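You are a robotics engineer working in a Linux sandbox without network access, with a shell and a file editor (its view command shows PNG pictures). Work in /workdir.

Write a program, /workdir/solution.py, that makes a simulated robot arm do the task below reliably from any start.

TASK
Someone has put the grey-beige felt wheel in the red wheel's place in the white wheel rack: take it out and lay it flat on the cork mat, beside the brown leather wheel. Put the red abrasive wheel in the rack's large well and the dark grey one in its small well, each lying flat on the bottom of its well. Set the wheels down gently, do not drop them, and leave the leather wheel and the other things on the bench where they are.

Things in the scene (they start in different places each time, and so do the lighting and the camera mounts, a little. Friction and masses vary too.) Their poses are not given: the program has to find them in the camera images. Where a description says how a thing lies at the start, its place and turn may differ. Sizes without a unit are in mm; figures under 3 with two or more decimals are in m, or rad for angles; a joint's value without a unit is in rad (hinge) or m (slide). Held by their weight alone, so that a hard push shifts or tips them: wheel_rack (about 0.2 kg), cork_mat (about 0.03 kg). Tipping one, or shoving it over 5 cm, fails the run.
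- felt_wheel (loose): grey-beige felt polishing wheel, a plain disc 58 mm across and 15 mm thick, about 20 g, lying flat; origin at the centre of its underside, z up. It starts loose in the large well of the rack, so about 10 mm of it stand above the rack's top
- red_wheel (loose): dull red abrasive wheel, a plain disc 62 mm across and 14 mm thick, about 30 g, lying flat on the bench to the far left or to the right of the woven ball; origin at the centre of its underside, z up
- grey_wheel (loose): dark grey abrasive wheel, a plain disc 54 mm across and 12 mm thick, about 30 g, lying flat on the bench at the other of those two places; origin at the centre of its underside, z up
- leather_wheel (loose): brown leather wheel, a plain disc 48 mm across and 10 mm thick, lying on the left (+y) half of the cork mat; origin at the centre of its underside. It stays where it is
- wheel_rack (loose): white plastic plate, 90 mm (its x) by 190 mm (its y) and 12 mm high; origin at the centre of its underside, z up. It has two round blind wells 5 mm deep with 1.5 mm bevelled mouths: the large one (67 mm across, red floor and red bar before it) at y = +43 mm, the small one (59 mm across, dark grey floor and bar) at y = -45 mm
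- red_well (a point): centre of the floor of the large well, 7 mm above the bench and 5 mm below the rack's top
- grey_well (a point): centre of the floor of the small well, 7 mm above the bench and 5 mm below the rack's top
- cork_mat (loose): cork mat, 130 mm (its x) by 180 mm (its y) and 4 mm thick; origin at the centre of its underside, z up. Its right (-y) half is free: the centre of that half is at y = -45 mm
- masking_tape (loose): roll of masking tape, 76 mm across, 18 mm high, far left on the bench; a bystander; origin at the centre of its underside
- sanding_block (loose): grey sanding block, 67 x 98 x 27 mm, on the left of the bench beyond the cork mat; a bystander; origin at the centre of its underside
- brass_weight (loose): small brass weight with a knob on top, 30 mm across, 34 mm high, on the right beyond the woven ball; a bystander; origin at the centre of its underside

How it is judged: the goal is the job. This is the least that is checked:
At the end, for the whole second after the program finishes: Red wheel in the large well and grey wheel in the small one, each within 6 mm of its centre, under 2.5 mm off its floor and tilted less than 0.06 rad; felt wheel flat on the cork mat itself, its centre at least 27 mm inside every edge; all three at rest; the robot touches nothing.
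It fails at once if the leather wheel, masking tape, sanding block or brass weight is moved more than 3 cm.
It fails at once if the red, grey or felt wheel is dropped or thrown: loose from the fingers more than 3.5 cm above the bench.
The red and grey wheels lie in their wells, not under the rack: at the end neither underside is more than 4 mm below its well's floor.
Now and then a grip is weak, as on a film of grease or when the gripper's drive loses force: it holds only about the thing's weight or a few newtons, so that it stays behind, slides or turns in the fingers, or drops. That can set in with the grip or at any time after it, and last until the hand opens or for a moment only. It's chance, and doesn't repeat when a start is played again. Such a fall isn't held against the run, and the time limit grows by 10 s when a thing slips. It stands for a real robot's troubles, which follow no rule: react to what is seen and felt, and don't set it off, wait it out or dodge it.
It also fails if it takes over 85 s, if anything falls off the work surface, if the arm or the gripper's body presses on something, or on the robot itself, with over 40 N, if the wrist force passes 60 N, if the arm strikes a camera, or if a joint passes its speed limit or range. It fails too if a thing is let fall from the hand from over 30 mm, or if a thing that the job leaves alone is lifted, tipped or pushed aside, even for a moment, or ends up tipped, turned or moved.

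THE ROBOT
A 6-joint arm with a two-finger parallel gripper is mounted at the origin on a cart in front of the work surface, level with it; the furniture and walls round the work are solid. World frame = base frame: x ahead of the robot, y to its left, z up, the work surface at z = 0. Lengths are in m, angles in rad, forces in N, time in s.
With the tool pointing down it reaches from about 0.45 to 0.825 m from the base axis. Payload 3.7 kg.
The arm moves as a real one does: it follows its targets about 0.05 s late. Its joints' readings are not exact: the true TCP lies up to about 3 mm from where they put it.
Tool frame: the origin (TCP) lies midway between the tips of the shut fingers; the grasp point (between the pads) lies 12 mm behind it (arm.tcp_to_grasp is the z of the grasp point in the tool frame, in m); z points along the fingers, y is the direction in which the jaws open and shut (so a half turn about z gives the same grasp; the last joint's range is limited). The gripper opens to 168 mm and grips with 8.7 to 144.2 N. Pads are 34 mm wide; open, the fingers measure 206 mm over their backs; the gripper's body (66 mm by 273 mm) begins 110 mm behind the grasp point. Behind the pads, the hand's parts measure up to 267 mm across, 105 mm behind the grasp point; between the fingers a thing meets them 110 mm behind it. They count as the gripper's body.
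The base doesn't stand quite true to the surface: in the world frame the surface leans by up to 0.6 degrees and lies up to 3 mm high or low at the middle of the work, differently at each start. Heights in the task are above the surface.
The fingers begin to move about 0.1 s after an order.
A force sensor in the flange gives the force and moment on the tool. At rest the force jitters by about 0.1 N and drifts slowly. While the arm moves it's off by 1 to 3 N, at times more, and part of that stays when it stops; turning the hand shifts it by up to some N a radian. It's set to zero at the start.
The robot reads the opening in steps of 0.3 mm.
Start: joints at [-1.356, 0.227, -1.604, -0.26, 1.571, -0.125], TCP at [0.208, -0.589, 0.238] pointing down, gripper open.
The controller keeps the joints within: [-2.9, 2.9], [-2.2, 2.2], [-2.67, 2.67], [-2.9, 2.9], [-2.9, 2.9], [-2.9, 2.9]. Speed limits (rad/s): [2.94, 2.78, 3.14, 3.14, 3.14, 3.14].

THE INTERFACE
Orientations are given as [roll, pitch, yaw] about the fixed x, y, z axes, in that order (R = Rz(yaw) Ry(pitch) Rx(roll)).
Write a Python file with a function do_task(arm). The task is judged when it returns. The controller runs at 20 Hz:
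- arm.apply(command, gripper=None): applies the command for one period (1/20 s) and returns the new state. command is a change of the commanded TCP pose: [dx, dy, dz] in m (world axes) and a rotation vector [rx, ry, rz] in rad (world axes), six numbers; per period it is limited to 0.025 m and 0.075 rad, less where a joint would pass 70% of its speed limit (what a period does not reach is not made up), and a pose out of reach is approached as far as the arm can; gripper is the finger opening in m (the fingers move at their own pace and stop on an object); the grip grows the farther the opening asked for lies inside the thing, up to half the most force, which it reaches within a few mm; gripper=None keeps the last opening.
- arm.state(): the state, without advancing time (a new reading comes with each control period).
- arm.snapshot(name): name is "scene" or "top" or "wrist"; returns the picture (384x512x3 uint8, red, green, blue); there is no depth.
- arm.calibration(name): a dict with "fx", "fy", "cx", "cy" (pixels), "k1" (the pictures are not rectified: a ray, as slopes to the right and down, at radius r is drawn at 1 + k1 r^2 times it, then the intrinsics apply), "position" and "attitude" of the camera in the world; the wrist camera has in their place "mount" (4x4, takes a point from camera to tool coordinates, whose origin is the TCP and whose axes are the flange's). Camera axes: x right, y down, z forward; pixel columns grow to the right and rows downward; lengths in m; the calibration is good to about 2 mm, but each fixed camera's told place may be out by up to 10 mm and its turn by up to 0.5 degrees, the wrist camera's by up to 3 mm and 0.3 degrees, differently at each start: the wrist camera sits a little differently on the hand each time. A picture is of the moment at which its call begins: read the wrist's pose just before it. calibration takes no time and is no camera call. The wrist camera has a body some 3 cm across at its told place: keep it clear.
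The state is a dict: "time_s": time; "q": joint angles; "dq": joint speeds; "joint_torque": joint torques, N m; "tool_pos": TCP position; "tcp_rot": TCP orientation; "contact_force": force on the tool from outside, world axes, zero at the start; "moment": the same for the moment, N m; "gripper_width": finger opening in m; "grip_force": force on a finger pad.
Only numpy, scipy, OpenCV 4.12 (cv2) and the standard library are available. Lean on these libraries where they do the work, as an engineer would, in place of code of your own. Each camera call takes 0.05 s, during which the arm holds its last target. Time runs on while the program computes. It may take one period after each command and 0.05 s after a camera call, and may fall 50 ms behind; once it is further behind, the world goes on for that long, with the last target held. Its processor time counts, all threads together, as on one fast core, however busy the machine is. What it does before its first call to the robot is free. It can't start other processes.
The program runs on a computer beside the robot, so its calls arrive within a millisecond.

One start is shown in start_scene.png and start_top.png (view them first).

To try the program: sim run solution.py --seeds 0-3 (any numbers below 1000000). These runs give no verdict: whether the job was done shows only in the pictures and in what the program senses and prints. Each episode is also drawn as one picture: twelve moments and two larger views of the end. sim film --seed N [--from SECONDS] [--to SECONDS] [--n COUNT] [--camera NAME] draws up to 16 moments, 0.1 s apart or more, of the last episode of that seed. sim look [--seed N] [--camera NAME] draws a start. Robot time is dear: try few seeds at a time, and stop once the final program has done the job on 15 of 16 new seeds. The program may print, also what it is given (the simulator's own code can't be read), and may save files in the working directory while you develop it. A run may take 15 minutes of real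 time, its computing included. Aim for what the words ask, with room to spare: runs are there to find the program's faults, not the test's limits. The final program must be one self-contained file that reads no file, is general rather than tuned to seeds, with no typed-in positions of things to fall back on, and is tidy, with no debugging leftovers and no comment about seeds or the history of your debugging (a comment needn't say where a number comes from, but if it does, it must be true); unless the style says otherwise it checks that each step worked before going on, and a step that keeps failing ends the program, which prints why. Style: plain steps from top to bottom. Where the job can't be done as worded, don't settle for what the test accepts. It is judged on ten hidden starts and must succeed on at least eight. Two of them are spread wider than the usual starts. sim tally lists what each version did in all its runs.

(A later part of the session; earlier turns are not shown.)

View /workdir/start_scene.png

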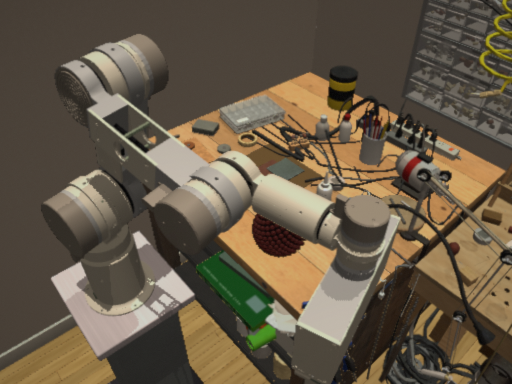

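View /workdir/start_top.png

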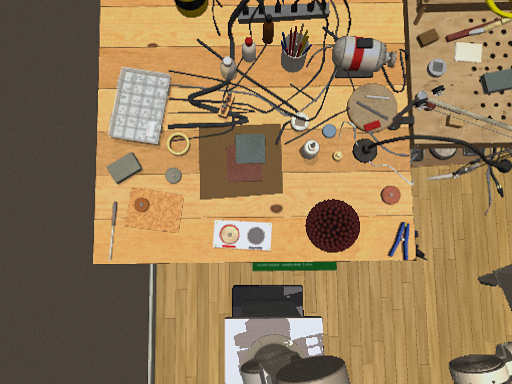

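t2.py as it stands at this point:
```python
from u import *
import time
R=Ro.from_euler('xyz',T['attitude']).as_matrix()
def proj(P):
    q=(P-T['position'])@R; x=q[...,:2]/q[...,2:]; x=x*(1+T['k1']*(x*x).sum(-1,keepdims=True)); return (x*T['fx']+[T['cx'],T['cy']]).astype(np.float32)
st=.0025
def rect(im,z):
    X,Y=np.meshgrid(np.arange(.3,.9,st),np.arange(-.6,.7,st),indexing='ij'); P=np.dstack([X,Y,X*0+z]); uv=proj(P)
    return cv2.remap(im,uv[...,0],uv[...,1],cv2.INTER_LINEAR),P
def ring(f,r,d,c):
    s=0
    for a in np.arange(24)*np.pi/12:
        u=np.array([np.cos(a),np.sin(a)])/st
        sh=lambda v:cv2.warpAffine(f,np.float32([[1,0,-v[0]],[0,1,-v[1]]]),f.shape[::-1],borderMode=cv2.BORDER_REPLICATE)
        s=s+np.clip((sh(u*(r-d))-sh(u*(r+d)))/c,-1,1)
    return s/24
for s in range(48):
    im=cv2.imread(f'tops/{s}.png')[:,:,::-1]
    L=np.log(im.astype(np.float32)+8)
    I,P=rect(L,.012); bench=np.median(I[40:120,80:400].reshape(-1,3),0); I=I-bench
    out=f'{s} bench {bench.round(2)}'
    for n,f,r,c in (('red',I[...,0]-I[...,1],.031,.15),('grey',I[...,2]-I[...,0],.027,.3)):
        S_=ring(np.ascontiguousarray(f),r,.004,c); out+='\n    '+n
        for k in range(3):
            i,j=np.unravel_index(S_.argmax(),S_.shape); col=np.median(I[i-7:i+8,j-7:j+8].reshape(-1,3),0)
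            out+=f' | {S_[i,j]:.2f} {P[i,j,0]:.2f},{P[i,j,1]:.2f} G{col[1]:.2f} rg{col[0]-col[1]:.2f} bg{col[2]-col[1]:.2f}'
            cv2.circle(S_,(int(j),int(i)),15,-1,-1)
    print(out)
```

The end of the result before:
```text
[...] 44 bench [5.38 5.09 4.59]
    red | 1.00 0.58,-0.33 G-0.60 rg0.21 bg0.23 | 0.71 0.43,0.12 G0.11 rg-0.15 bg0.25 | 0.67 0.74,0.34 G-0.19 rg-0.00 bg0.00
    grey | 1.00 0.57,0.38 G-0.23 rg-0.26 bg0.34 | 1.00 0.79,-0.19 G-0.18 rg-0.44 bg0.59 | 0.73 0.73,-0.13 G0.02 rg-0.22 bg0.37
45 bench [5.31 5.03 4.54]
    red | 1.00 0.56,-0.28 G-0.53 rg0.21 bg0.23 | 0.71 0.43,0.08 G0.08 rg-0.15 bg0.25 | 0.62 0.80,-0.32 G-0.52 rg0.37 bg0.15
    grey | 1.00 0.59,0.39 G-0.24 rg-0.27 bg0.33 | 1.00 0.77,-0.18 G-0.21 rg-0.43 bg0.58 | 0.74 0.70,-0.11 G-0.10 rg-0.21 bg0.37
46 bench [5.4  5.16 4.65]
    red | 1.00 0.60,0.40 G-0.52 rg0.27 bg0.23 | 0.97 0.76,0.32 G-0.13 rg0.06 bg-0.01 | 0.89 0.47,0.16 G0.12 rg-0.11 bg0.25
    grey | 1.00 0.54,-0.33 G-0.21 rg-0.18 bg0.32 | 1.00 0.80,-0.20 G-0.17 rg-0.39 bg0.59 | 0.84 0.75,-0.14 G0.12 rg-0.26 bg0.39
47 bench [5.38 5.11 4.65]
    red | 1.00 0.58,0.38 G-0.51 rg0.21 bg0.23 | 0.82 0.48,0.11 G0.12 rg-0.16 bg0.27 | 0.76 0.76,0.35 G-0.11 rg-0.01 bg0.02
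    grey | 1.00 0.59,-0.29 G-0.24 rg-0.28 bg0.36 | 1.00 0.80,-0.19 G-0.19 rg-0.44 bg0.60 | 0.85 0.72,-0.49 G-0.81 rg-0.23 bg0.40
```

```bash
cd /workdir; cat > t3.py <<'E'
exec(open('t2.py').read().split('for s in range(48)')[0])
ims=[];tex=[]
for s in range(48):
    im=cv2.imread(f'tops/{s}.png')[:,:,::-1]
    L=np.log(im.astype(np.float32)+8)
    I,P=rect(L,.012); bench=np.median(I[40:120,80:400].reshape(-1,3),0); L=L-bench
    def best(f,z,r,c,d=.004):
        I,P=rect(np.ascontiguousarray(f),z); S_=ring(I,r,d,c); S_[P[...,0]>.68]=-1
        S_=cv2.GaussianBlur(S_,(0,0),1)
        i,j=np.unravel_index(S_.argmax(),S_.shape); return S_[i,j],P[i,j,:2]
    b=max([best(L[...,0]-2*L[...,1],.085,r,.6,.003)+(r,) for r in (.08,.0825,.085,.0875)],key=lambda t:t[0])
    r=best(L[...,0]-L[...,1]+.3*np.minimum(L[...,2]-L[...,1],.2)-np.maximum(L[...,1],0),.012,.031,.2); g=best(L[...,2]-L[...,0],.012,.027,.3)
    le=best(-L[...,2],.014,.024,.5)
    w=r if r[1][1]<g[1][1] else g
    print(s,'ball %.2f'%b[0],b[1],b[2],'w %.2f'%w[0],w[1]-b[1],'%.3f'%np.linalg.norm(w[1]-b[1]),'leather %.2f'%le[0],le[1])
    if s in (0,4,5,6,13,20,21,22,24,27,28,7):
        c=np.hypot(L[...,0]-L[...,1],L[...,2]-L[...,1])
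        ims.append(np.hstack([im[110:290,80:440,::-1],np.dstack([np.clip(c*600,0,255),np.clip(c*600,0,255),np.clip(np.maximum(c*600,L[...,1]*1000),0,255)]).astype(np.uint8)[110:290,80:440]]))
cv2.imwrite('m.png',np.vstack([np.hstack(ims[k:k+2]) for k in range(0,12,2)]))
E
python3 t3.py
```

View /workdir/m.png

```text
0 ball 0.88 [ 0.45   -0.1875] 0.085 w 0.94 [ 0.0275 -0.14  ] 0.143 leather 0.68 [0.4425 0.05  ]
1 ball 0.88 [ 0.48  -0.165] 0.085 w 0.91 [ 0.155  -0.0875] 0.178 leather 0.80 [0.425  0.4175]
2 ball 0.89 [ 0.4775 -0.1725] 0.0825 w 0.93 [ 0.1275 -0.1825] 0.223 leather 0.78 [0.4725 0.44  ]
3 ball 0.86 [ 0.47   -0.1775] 0.0825 w 0.94 [-0.0575 -0.1225] 0.135 leather 0.70 [0.4675 0.4275]
4 ball 0.87 [ 0.445  -0.1675] 0.085 w 0.96 [ 0.075  -0.2075] 0.221 leather 0.71 [0.405  0.4175]
5 ball 0.88 [ 0.4625 -0.1675] 0.0825 w 0.88 [ 0.09   -0.1825] 0.203 leather 0.85 [0.4375 0.445 ]
6 ball 0.86 [ 0.4675 -0.16  ] 0.0825 w 0.67 [ 0.0525 -0.1025] 0.115 leather 0.73 [0.4625 0.035 ]
7 ball 0.88 [ 0.475 -0.155] 0.085 w 0.69 [-0.035 -0.11 ] 0.115 leather 0.75 [0.435  0.4775]
8 ball 0.86 [ 0.4625 -0.1675] 0.0825 w 0.97 [ 0.1375 -0.1825] 0.229 leather 0.81 [0.46 0.46]
9 ball 0.87 [ 0.4625 -0.1825] 0.0825 w 0.95 [ 0.0925 -0.1925] 0.214 leather 0.87 [0.43   0.4275]
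10 ball 0.87 [ 0.4725 -0.15  ] 0.0825 w 0.92 [ 0.075 -0.115] 0.137 leather 0.76 [0.45  0.045]
11 ball 0.88 [ 0.4375 -0.1775] 0.085 w 0.95 [ 0.0575 -0.1975] 0.206 leather 0.64 [0.41   0.0975]
12 ball 0.90 [ 0.455  -0.1575] 0.0825 w 0.93 [ 0.0825 -0.1225] 0.148 leather 0.86 [0.42   0.3725]
13 ball 0.85 [ 0.48   -0.1825] 0.085 w 0.89 [0.   0.29] 0.290 leather 0.67 [0.495  0.4275]
14 ball 0.89 [ 0.4525 -0.1775] 0.085 w 0.94 [ 0.13   -0.1825] 0.224 leather 0.81 [0.445  0.4625]
15 ball 0.86 [ 0.4625 -0.18  ] 0.085 w 0.88 [ 0.0925 -0.155 ] 0.181 leather 0.69 [0.4525 0.445 ]
16 ball 0.89 [ 0.47  -0.175] 0.0825 w 0.96 [ 0.125 -0.095] 0.157 leather 0.79 [0.455 0.435]
17 ball 0.86 [ 0.475 -0.18 ] 0.085 w 0.94 [ 0.1    -0.1475] 0.178 leather 0.78 [0.5125 0.46  ]
18 ball 0.88 [ 0.465  -0.1775] 0.0825 w 0.94 [ 0.005  -0.1325] 0.133 leather 0.75 [0.4525 0.0725]
19 ball 0.88 [ 0.465 -0.165] 0.0825 w 0.95 [ 0.1525 -0.17  ] 0.228 leather 0.76 [0.455 0.09 ]
20 ball 0.71 [ 0.465 -0.16 ] 0.0825 w 0.87 [ 0.1475 -0.1275] 0.195 leather 0.77 [0.4525 0.0075]
21 ball 0.88 [ 0.44   -0.1525] 0.0825 w 0.85 [0.01   0.2475] 0.248 leather 0.72 [0.45  0.455]
22 ball 0.88 [ 0.44 -0.17] 0.0825 w 0.95 [ 0.1625 -0.055 ] 0.172 leather 0.78 [ 0.4475 -0.03  ]
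23 ball 0.89 [ 0.4625 -0.1475] 0.0825 w 0.94 [ 0.09  -0.205] 0.224 leather 0.76 [ 0.4675 -0.0025]
24 ball 0.86 [ 0.47   -0.1825] 0.085 w 0.97 [ 0.1   -0.225] 0.246 leather 0.86 [0.48 0.37]
25 ball 0.85 [ 0.465 -0.155] 0.0825 w 0.93 [ 0.125  -0.0725] 0.145 leather 0.68 [0.4675 0.0475]
26 ball 0.85 [ 0.4575 -0.165 ] 0.0825 w 0.92 [ 0.1475 -0.0125] 0.148 leather 0.80 [0.46   0.4475]
27 ball 0.90 [ 0.47 -0.15] 0.0825 w 0.94 [ 0.1175 -0.04  ] 0.124 leather 0.89 [0.5025 0.4375]
28 ball 0.87 [ 0.4675 -0.1575] 0.085 w 0.93 [ 0.18 -0.05] 0.187 leather 0.72 [0.445  0.4225]
29 ball 0.85 [ 0.4425 -0.1725] 0.0825 w 0.95 [ 0.1275 -0.195 ] 0.233 leather 0.82 [0.4525 0.4225]
30 ball 0.87 [ 0.47   -0.1725] 0.0825 w 0.93 [ 0.1525 -0.1725] 0.230 leather 0.81 [0.4625 0.03  ]
31 ball 0.90 [ 0.465 -0.16 ] 0.0825 w 0.93 [ 0.11   -0.1375] 0.176 leather 0.85 [0.465 0.435]
32 ball 0.90 [ 0.4575 -0.16  ] 0.0825 w 0.89 [ 0.155  -0.1575] 0.221 leather 0.80 [0.44 0.47]
33 ball 0.86 [ 0.44   -0.1825] 0.085 w 0.95 [ 0.09   -0.1375] 0.164 leather 0.77 [0.42   0.4475]
34 ball 0.83 [ 0.4775 -0.1725] 0.085 w 0.93 [-0.0175 -0.1475] 0.149 leather 0.69 [0.485 0.085]
35 ball 0.83 [ 0.455  -0.1675] 0.0825 w 0.93 [ 0.1475 -0.1625] 0.219 leather 0.70 [0.4675 0.4   ]
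36 ball 0.84 [ 0.45  -0.185] 0.0825 w 0.93 [ 0.105 -0.09 ] 0.138 leather 0.75 [0.4325 0.0375]
37 ball 0.87 [ 0.445  -0.1725] 0.0825 w 0.94 [ 0.075 -0.2  ] 0.214 leather 0.83 [0.4275 0.39  ]
38 ball 0.87 [ 0.445 -0.18 ] 0.085 w 0.93 [ 0.075  -0.1725] 0.188 leather 0.66 [0.4475 0.37  ]
39 ball 0.87 [ 0.4775 -0.1825] 0.0825 w 0.95 [ 0.1425 -0.04  ] 0.148 leather 0.82 [0.45   0.4125]
40 ball 0.88 [ 0.4475 -0.1875] 0.085 w 0.95 [-0.0325 -0.14  ] 0.144 leather 0.71 [0.44   0.0625]
41 ball 0.85 [ 0.44 -0.17] 0.0825 w 0.92 [ 0.0725 -0.2225] 0.234 leather 0.76 [0.4925 0.425 ]
42 ball 0.81 [ 0.4375 -0.16  ] 0.0825 w 0.86 [0.005  0.2775] 0.278 leather 0.66 [0.4425 0.1175]
43 ball 0.89 [ 0.4725 -0.175 ] 0.0825 w 0.91 [ 0.11   -0.1875] 0.217 leather 0.78 [0.4275 0.43  ]
44 ball 0.85 [ 0.4625 -0.1825] 0.085 w 0.92 [ 0.1225 -0.15  ] 0.194 leather 0.75 [0.45  0.035]
45 ball 0.87 [ 0.45   -0.1675] 0.0825 w 0.91 [ 0.1125 -0.115 ] 0.161 leather 0.81 [0.445  0.4525]
46 ball 0.88 [ 0.4775 -0.1875] 0.085 w 0.91 [ 0.06   -0.1375] 0.150 leather 0.81 [0.4475 0.3875]
47 ball 0.88 [ 0.475  -0.1875] 0.085 w 0.92 [ 0.11   -0.1025] 0.150 leather 0.83 [0.445 0.415]
```

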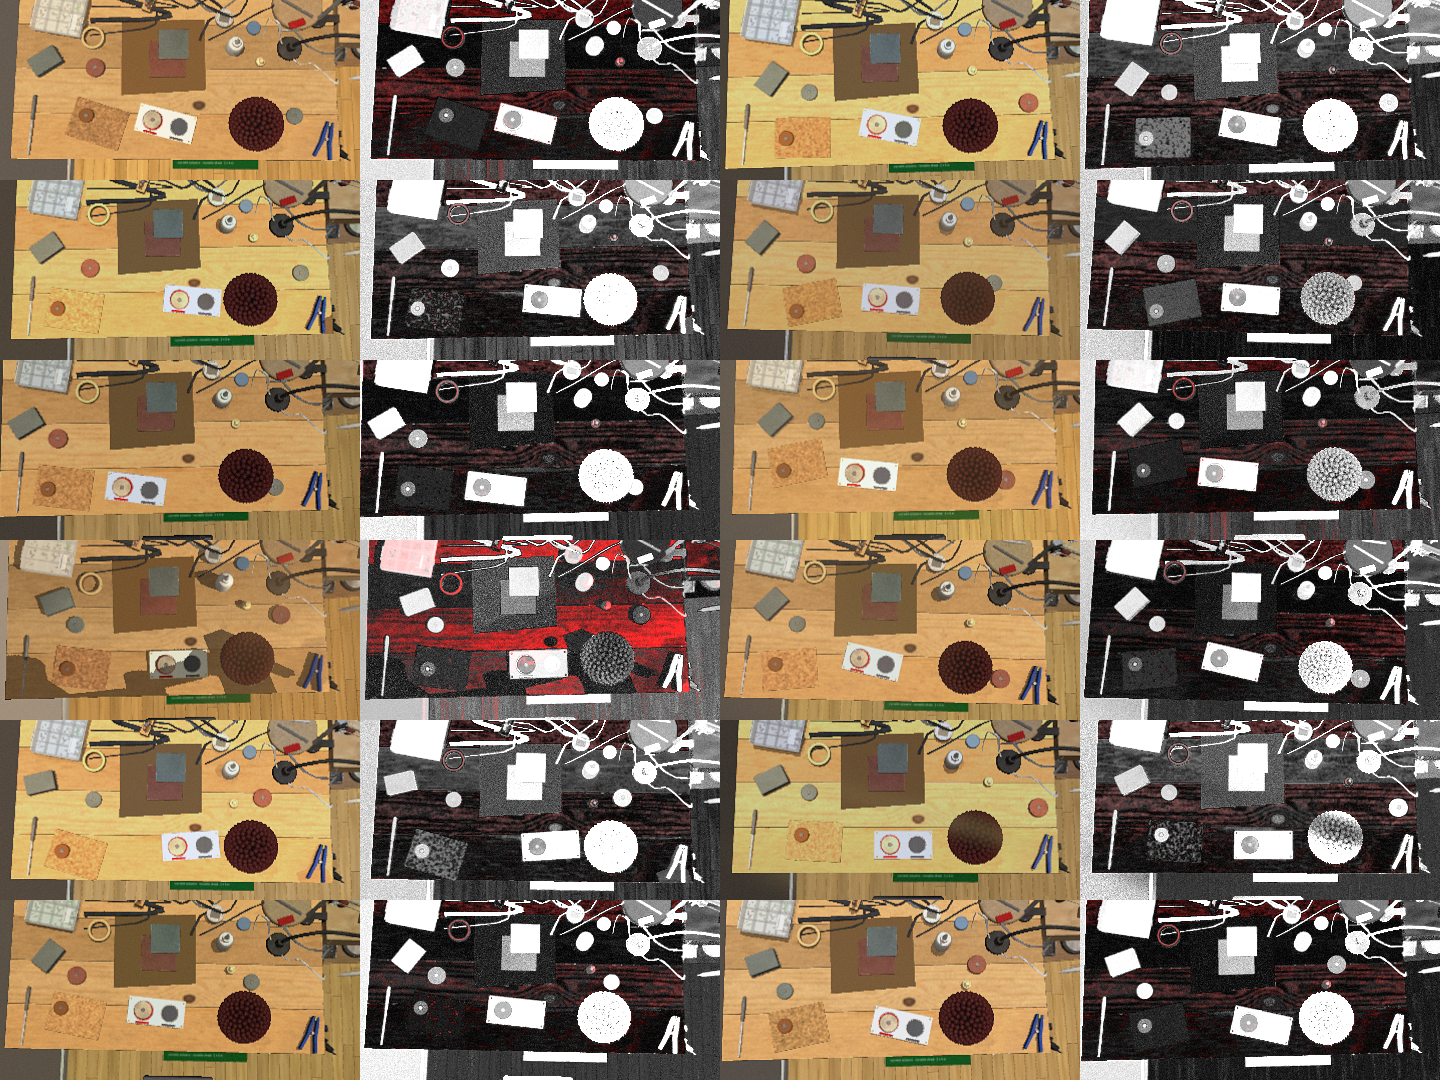

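```bash
cd /workdir; cat > t4.py <<'E'
exec(open('t2.py').read().split('for s in range(48)')[0])
st=.004
def rectangle(f,size):
    n=int(.13/st); g=np.arange(-n,n+1)*st; X,Y=np.meshgrid(g,g,indexing='ij'); best=[]
    for a in np.radians(np.arange(-90,90,4)):
        d=np.maximum(abs(X*np.cos(a)+Y*np.sin(a))-size[0]/2,abs(-X*np.sin(a)+Y*np.cos(a))-size[1]/2)
        i=d<0;o=(d>=0)&(d<.015)
        S_=cv2.filter2D(f,-1,(i/i.sum()-o/o.sum()).astype(np.float32))
        k=np.unravel_index(S_.argmax(),S_.shape); best.append((S_[k],k,a))
    return max(best)
ims=[]
for s in range(48):
    im=cv2.imread(f'tops/{s}.png')[:,:,::-1]
    L=np.log(im.astype(np.float32)+8)
    R_B=L[...,0]-L[...,2]; wood=(R_B>.45)&(R_B<1.1)&(L[...,0]>L[...,1]); w=L[wood]; bench=np.median(w[w[:,1]>np.median(w[:,1])],0); L=L-bench
    I,P=rect(L,.012); t=time.time()
    r=rectangle(np.clip((I[...,2]-I[...,0])/.45,0,1),(.09,.19)); t=time.time()-t
    e=np.sqrt(np.maximum(cv2.cornerMinEigenVal(np.ascontiguousarray(L[...,1]),3,1),0))
    c=cv2.blur(np.hypot(L[...,0]-L[...,1],L[...,2]-L[...,1]),(3,3))
    f=np.clip((e-.008)/.012,0,1)*(c<.25)*(cv2.blur(L[...,1],(3,3))>-1.1)
    F,_=rect(f.astype(np.float32),.004)
    m=rectangle(F,(.13,.18))
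    print(s,bench,'rack %.2f'%r[0],P[r[1]][:2],round(np.degrees(r[2])),'mat %.2f'%m[0],P[m[1]][:2],round(np.degrees(m[2])),round(t,2), np.median(rect(e,0)[0][m[1][0]-10:m[1][0]+10,m[1][1]-10:m[1][1]+10]))
    a=im[:,:,::-1].copy()
    for q,sz in((r,(.09,.19)),(m,(.13,.18))):
        C=P[q[1]]+Ro.from_euler('z',q[2]).apply(np.array([[1,1,0],[1,-1,0],[-1,-1,0],[-1,1,0]])*[sz[0]/2,sz[1]/2,0])
        cv2.polylines(a,[proj(C).round().astype(np.int32)],True,(255,0,0))
    ims.append(np.vstack([a[170:280,90:320],cv2.cvtColor((f*255).astype(np.uint8),cv2.COLOR_GRAY2BGR)[190:270,90:320]]))
cv2.imwrite('m.png',np.vstack([np.hstack(ims[k:k+8]) for k in range(0,48,8)]))
E
python3 t4.py
```

View /workdir/m.png

```text
0 [5.425  5.1533 4.6728] rack 0.76 [0.452 0.096] -14 mat 0.42 [0.728 0.288] 2 0.14 0.024691554
1 [5.3982 5.118  4.5747] rack 0.78 [0.476 0.084] 14 mat 0.40 [0.752 0.324] 2 0.13 0.028241374
2 [5.4424 5.1818 4.6913] rack 0.81 [0.464 0.076] -10 mat 0.44 [0.736 0.304] 2 0.13 0.04748269
3 [5.425  5.1475 4.6913] rack 0.78 [0.476 0.012] 2 mat 0.40 [ 0.82  -0.592] -90 0.13 nan
4 [5.4381 5.2832 4.7707] rack 0.71 [0.44 0.08] -10 mat 0.40 [0.708 0.316] 2 0.13 0.038735043
5 [5.425  5.2523 4.7274] rack 0.77 [0.46  0.008] -6 mat 0.45 [0.42  0.364] -90 0.14 0.048989415
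6 [5.3375 5.1299 4.6728] rack 0.76 [0.468 0.08 ] -6 mat 0.39 [0.752 0.256] 2 0.14 0.022778621
7 [5.3519 5.0689 4.6151] rack 0.77 [0.436 0.192] -6 mat 0.45 [0.752 0.336] 2 0.14 0.034261074
8 [5.4467 5.273  4.7362] rack 0.78 [0.444 0.052] 10 mat 0.42 [0.724 0.312] 2 0.14 0.03993103
9 [5.4638 5.2149 4.7362] rack 0.76 [0.48  0.092] 6 mat 0.40 [0.428 0.348] -90 0.14 0.03870947
10 [5.4337 5.1761 4.6728] rack 0.80 [0.456 0.088] -10 mat 0.46 [0.428 0.34 ] -90 0.13 0.039159875
11 [5.3891 5.124  4.654 ] rack 0.79 [0.42 0.14] -14 mat 0.44 [0.72  0.308] 2 0.14 0.061729062
12 [5.451  5.1874 4.7449] rack 0.78 [0.46 0.02] -10 mat 0.40 [0.74 0.3 ] -2 0.14 0.030125357
13 [5.3982 5.1475 4.6728] rack 0.74 [0.484 0.152] -6 mat 0.42 [0.752 0.308] 2 0.14 0.03548448
14 [5.4467 5.1874 4.6913] rack 0.75 [0.452 0.072] 10 mat 0.43 [0.716 0.312] 2 0.14 0.032432374
15 [5.4424 5.2832 4.7791] rack 0.69 [0.472 0.048] -14 mat 0.41 [0.476 0.364] -70 0.14 0.035663463
16 [5.4553 5.2575 4.7622] rack 0.74 [0.476 0.124] -6 mat 0.39 [0.48  0.356] -74 0.13 0.047398657
17 [5.3423 5.0434 4.5109] rack 0.72 [0.48  0.004] -2 mat 0.34 [0.748 0.34 ] 2 0.14 0.036290124
18 [5.3936 5.118  4.6151] rack 0.80 [0.464 0.116] -10 mat 0.40 [0.9   0.304] -90 0.13 0.02561916
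19 [5.3799 5.118  4.6444] rack 0.81 [0.464 0.132] -10 mat 0.38 [ 0.792 -0.596] -2 0.14 nan
20 [5.2933 5.0239 4.5539] rack 0.74 [0.452 0.052] 2 mat 0.44 [0.428 0.552] -90 0.14 0.022623416
21 [5.4027 5.1299 4.6821] rack 0.78 [0.46 0.14] -14 mat 0.37 [ 0.772 -0.592] 14 0.14 nan
22 [5.4638 5.2781 4.7707] rack 0.76 [0.444 0.012] 2 mat 0.45 [0.412 0.356] 74 0.13 0.04616917
23 [5.2983 5.0039 4.4773] rack 0.80 [0.476 0.04 ] -14 mat 0.40 [0.752 0.32 ] -2 0.14 0.0445967
24 [5.366  5.2311 4.7449] rack 0.78 [0.448 0.036] 2 mat 0.41 [0.752 0.292] -2 0.14 0.043574777
25 [5.4116 5.1648 4.6821] rack 0.80 [0.472 0.092] -6 mat 0.44 [0.748 0.316] -2 0.14 0.04141227
26 [5.4027 5.1417 4.7185] rack 0.81 [0.432 0.068] 6 mat 0.41 [0.42  0.372] 86 0.14 0.04009973
27 [5.3706 5.0876 4.6151] rack 0.79 [0.488 0.124] -6 mat 0.35 [ 0.78  -0.596] 2 0.13 nan
28 [5.425  5.1648 4.7622] rack 0.78 [0.448 0.044] -14 mat 0.44 [ 0.84 -0.6 ] 2 0.13 nan
29 [5.4205 5.1475 4.6347] rack 0.81 [0.432 0.112] -6 mat 0.39 [0.716 0.304] 2 0.13 0.041099645
30 [5.323  5.0689 4.625 ] rack 0.80 [0.46  0.076] 2 mat 0.39 [0.444 0.412] -90 0.13 0.034664065
31 [5.4553 5.1985 4.7185] rack 0.80 [0.456 0.112] -2 mat 0.39 [0.484 0.36 ] -70 0.13 0.04956437
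32 [5.3181 5.1648 4.7095] rack 0.71 [0.46 0.2 ] -6 mat 0.39 [0.428 0.552] -90 0.13 0.018289803
33 [5.4337 5.2095 4.7875] rack 0.76 [0.428 0.028] -6 mat 0.43 [0.708 0.288] 2 0.13 0.05038619
34 [5.4337 5.1705 4.6821] rack 0.73 [0.48  0.128] 6 mat 0.39 [0.748 0.316] 2 0.13 0.048370574
35 [5.4205 5.1475 4.6634] rack 0.77 [0.452 0.048] 14 mat 0.39 [0.456 0.396] 82 0.14 0.03937787
36 [5.425  5.1985 4.6913] rack 0.76 [0.436 0.084] -2 mat 0.41 [0.72  0.288] 2 0.13 0.041269273
37 [5.3982 5.1475 4.6634] rack 0.81 [0.432 0.008] 6 mat 0.40 [0.9   0.304] -90 0.13 0.034667887
38 [5.3706 5.1358 4.6634] rack 0.79 [0.416 0.092] 2 mat 0.39 [0.724 0.292] -2 0.13 0.031661253
39 [5.4723 5.2679 4.7875] rack 0.77 [0.464 0.14 ] -6 mat 0.43 [0.744 0.288] 2 0.12 0.027194683
40 [5.4337 5.1818 4.7274] rack 0.75 [0.452 0.104] -14 mat 0.40 [0.736 0.28 ] -2 0.13 0.044113778
41 [5.3845 5.0999 4.6151] rack 0.75 [0.444 0.04 ] 10 mat 0.37 [0.716 0.308] 2 0.13 0.028045662
42 [5.4072 5.1591 4.7005] rack 0.74 [0.44 0.16] 2 mat 0.37 [0.428 0.428] -74 0.13 0.04787294
43 [5.4596 5.204  4.7005] rack 0.78 [0.468 0.128] 10 mat 0.43 [ 0.84 -0.6 ] 2 0.13 nan
44 [5.3891 5.118  4.6151] rack 0.82 [0.44 0.08] 14 mat 0.41 [0.732 0.324] 2 0.13 0.048001252
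45 [5.3327 5.0562 4.5433] rack 0.79 [0.436 0.04 ] 10 mat 0.43 [0.716 0.324] 2 0.13 0.058204815
46 [5.4027 5.1591 4.6634] rack 0.74 [0.468 0.116] 6 mat 0.42 [0.432 0.316] -90 0.13 0.042770274
47 [5.3845 5.112  4.6821] rack 0.75 [0.468 0.064] -10 mat 0.39 [0.74  0.308] 2 0.13 0.031344306
numpy/_core/fromnumeric.py:3860: RuntimeWarning: Mean of empty slice.
  return _methods._mean(a, axis=axis, dtype=dtype,
numpy/_core/_methods.py:144: RuntimeWarning: invalid value encountered in divide
  ret = ret.dtype.type(ret / rcount)
```

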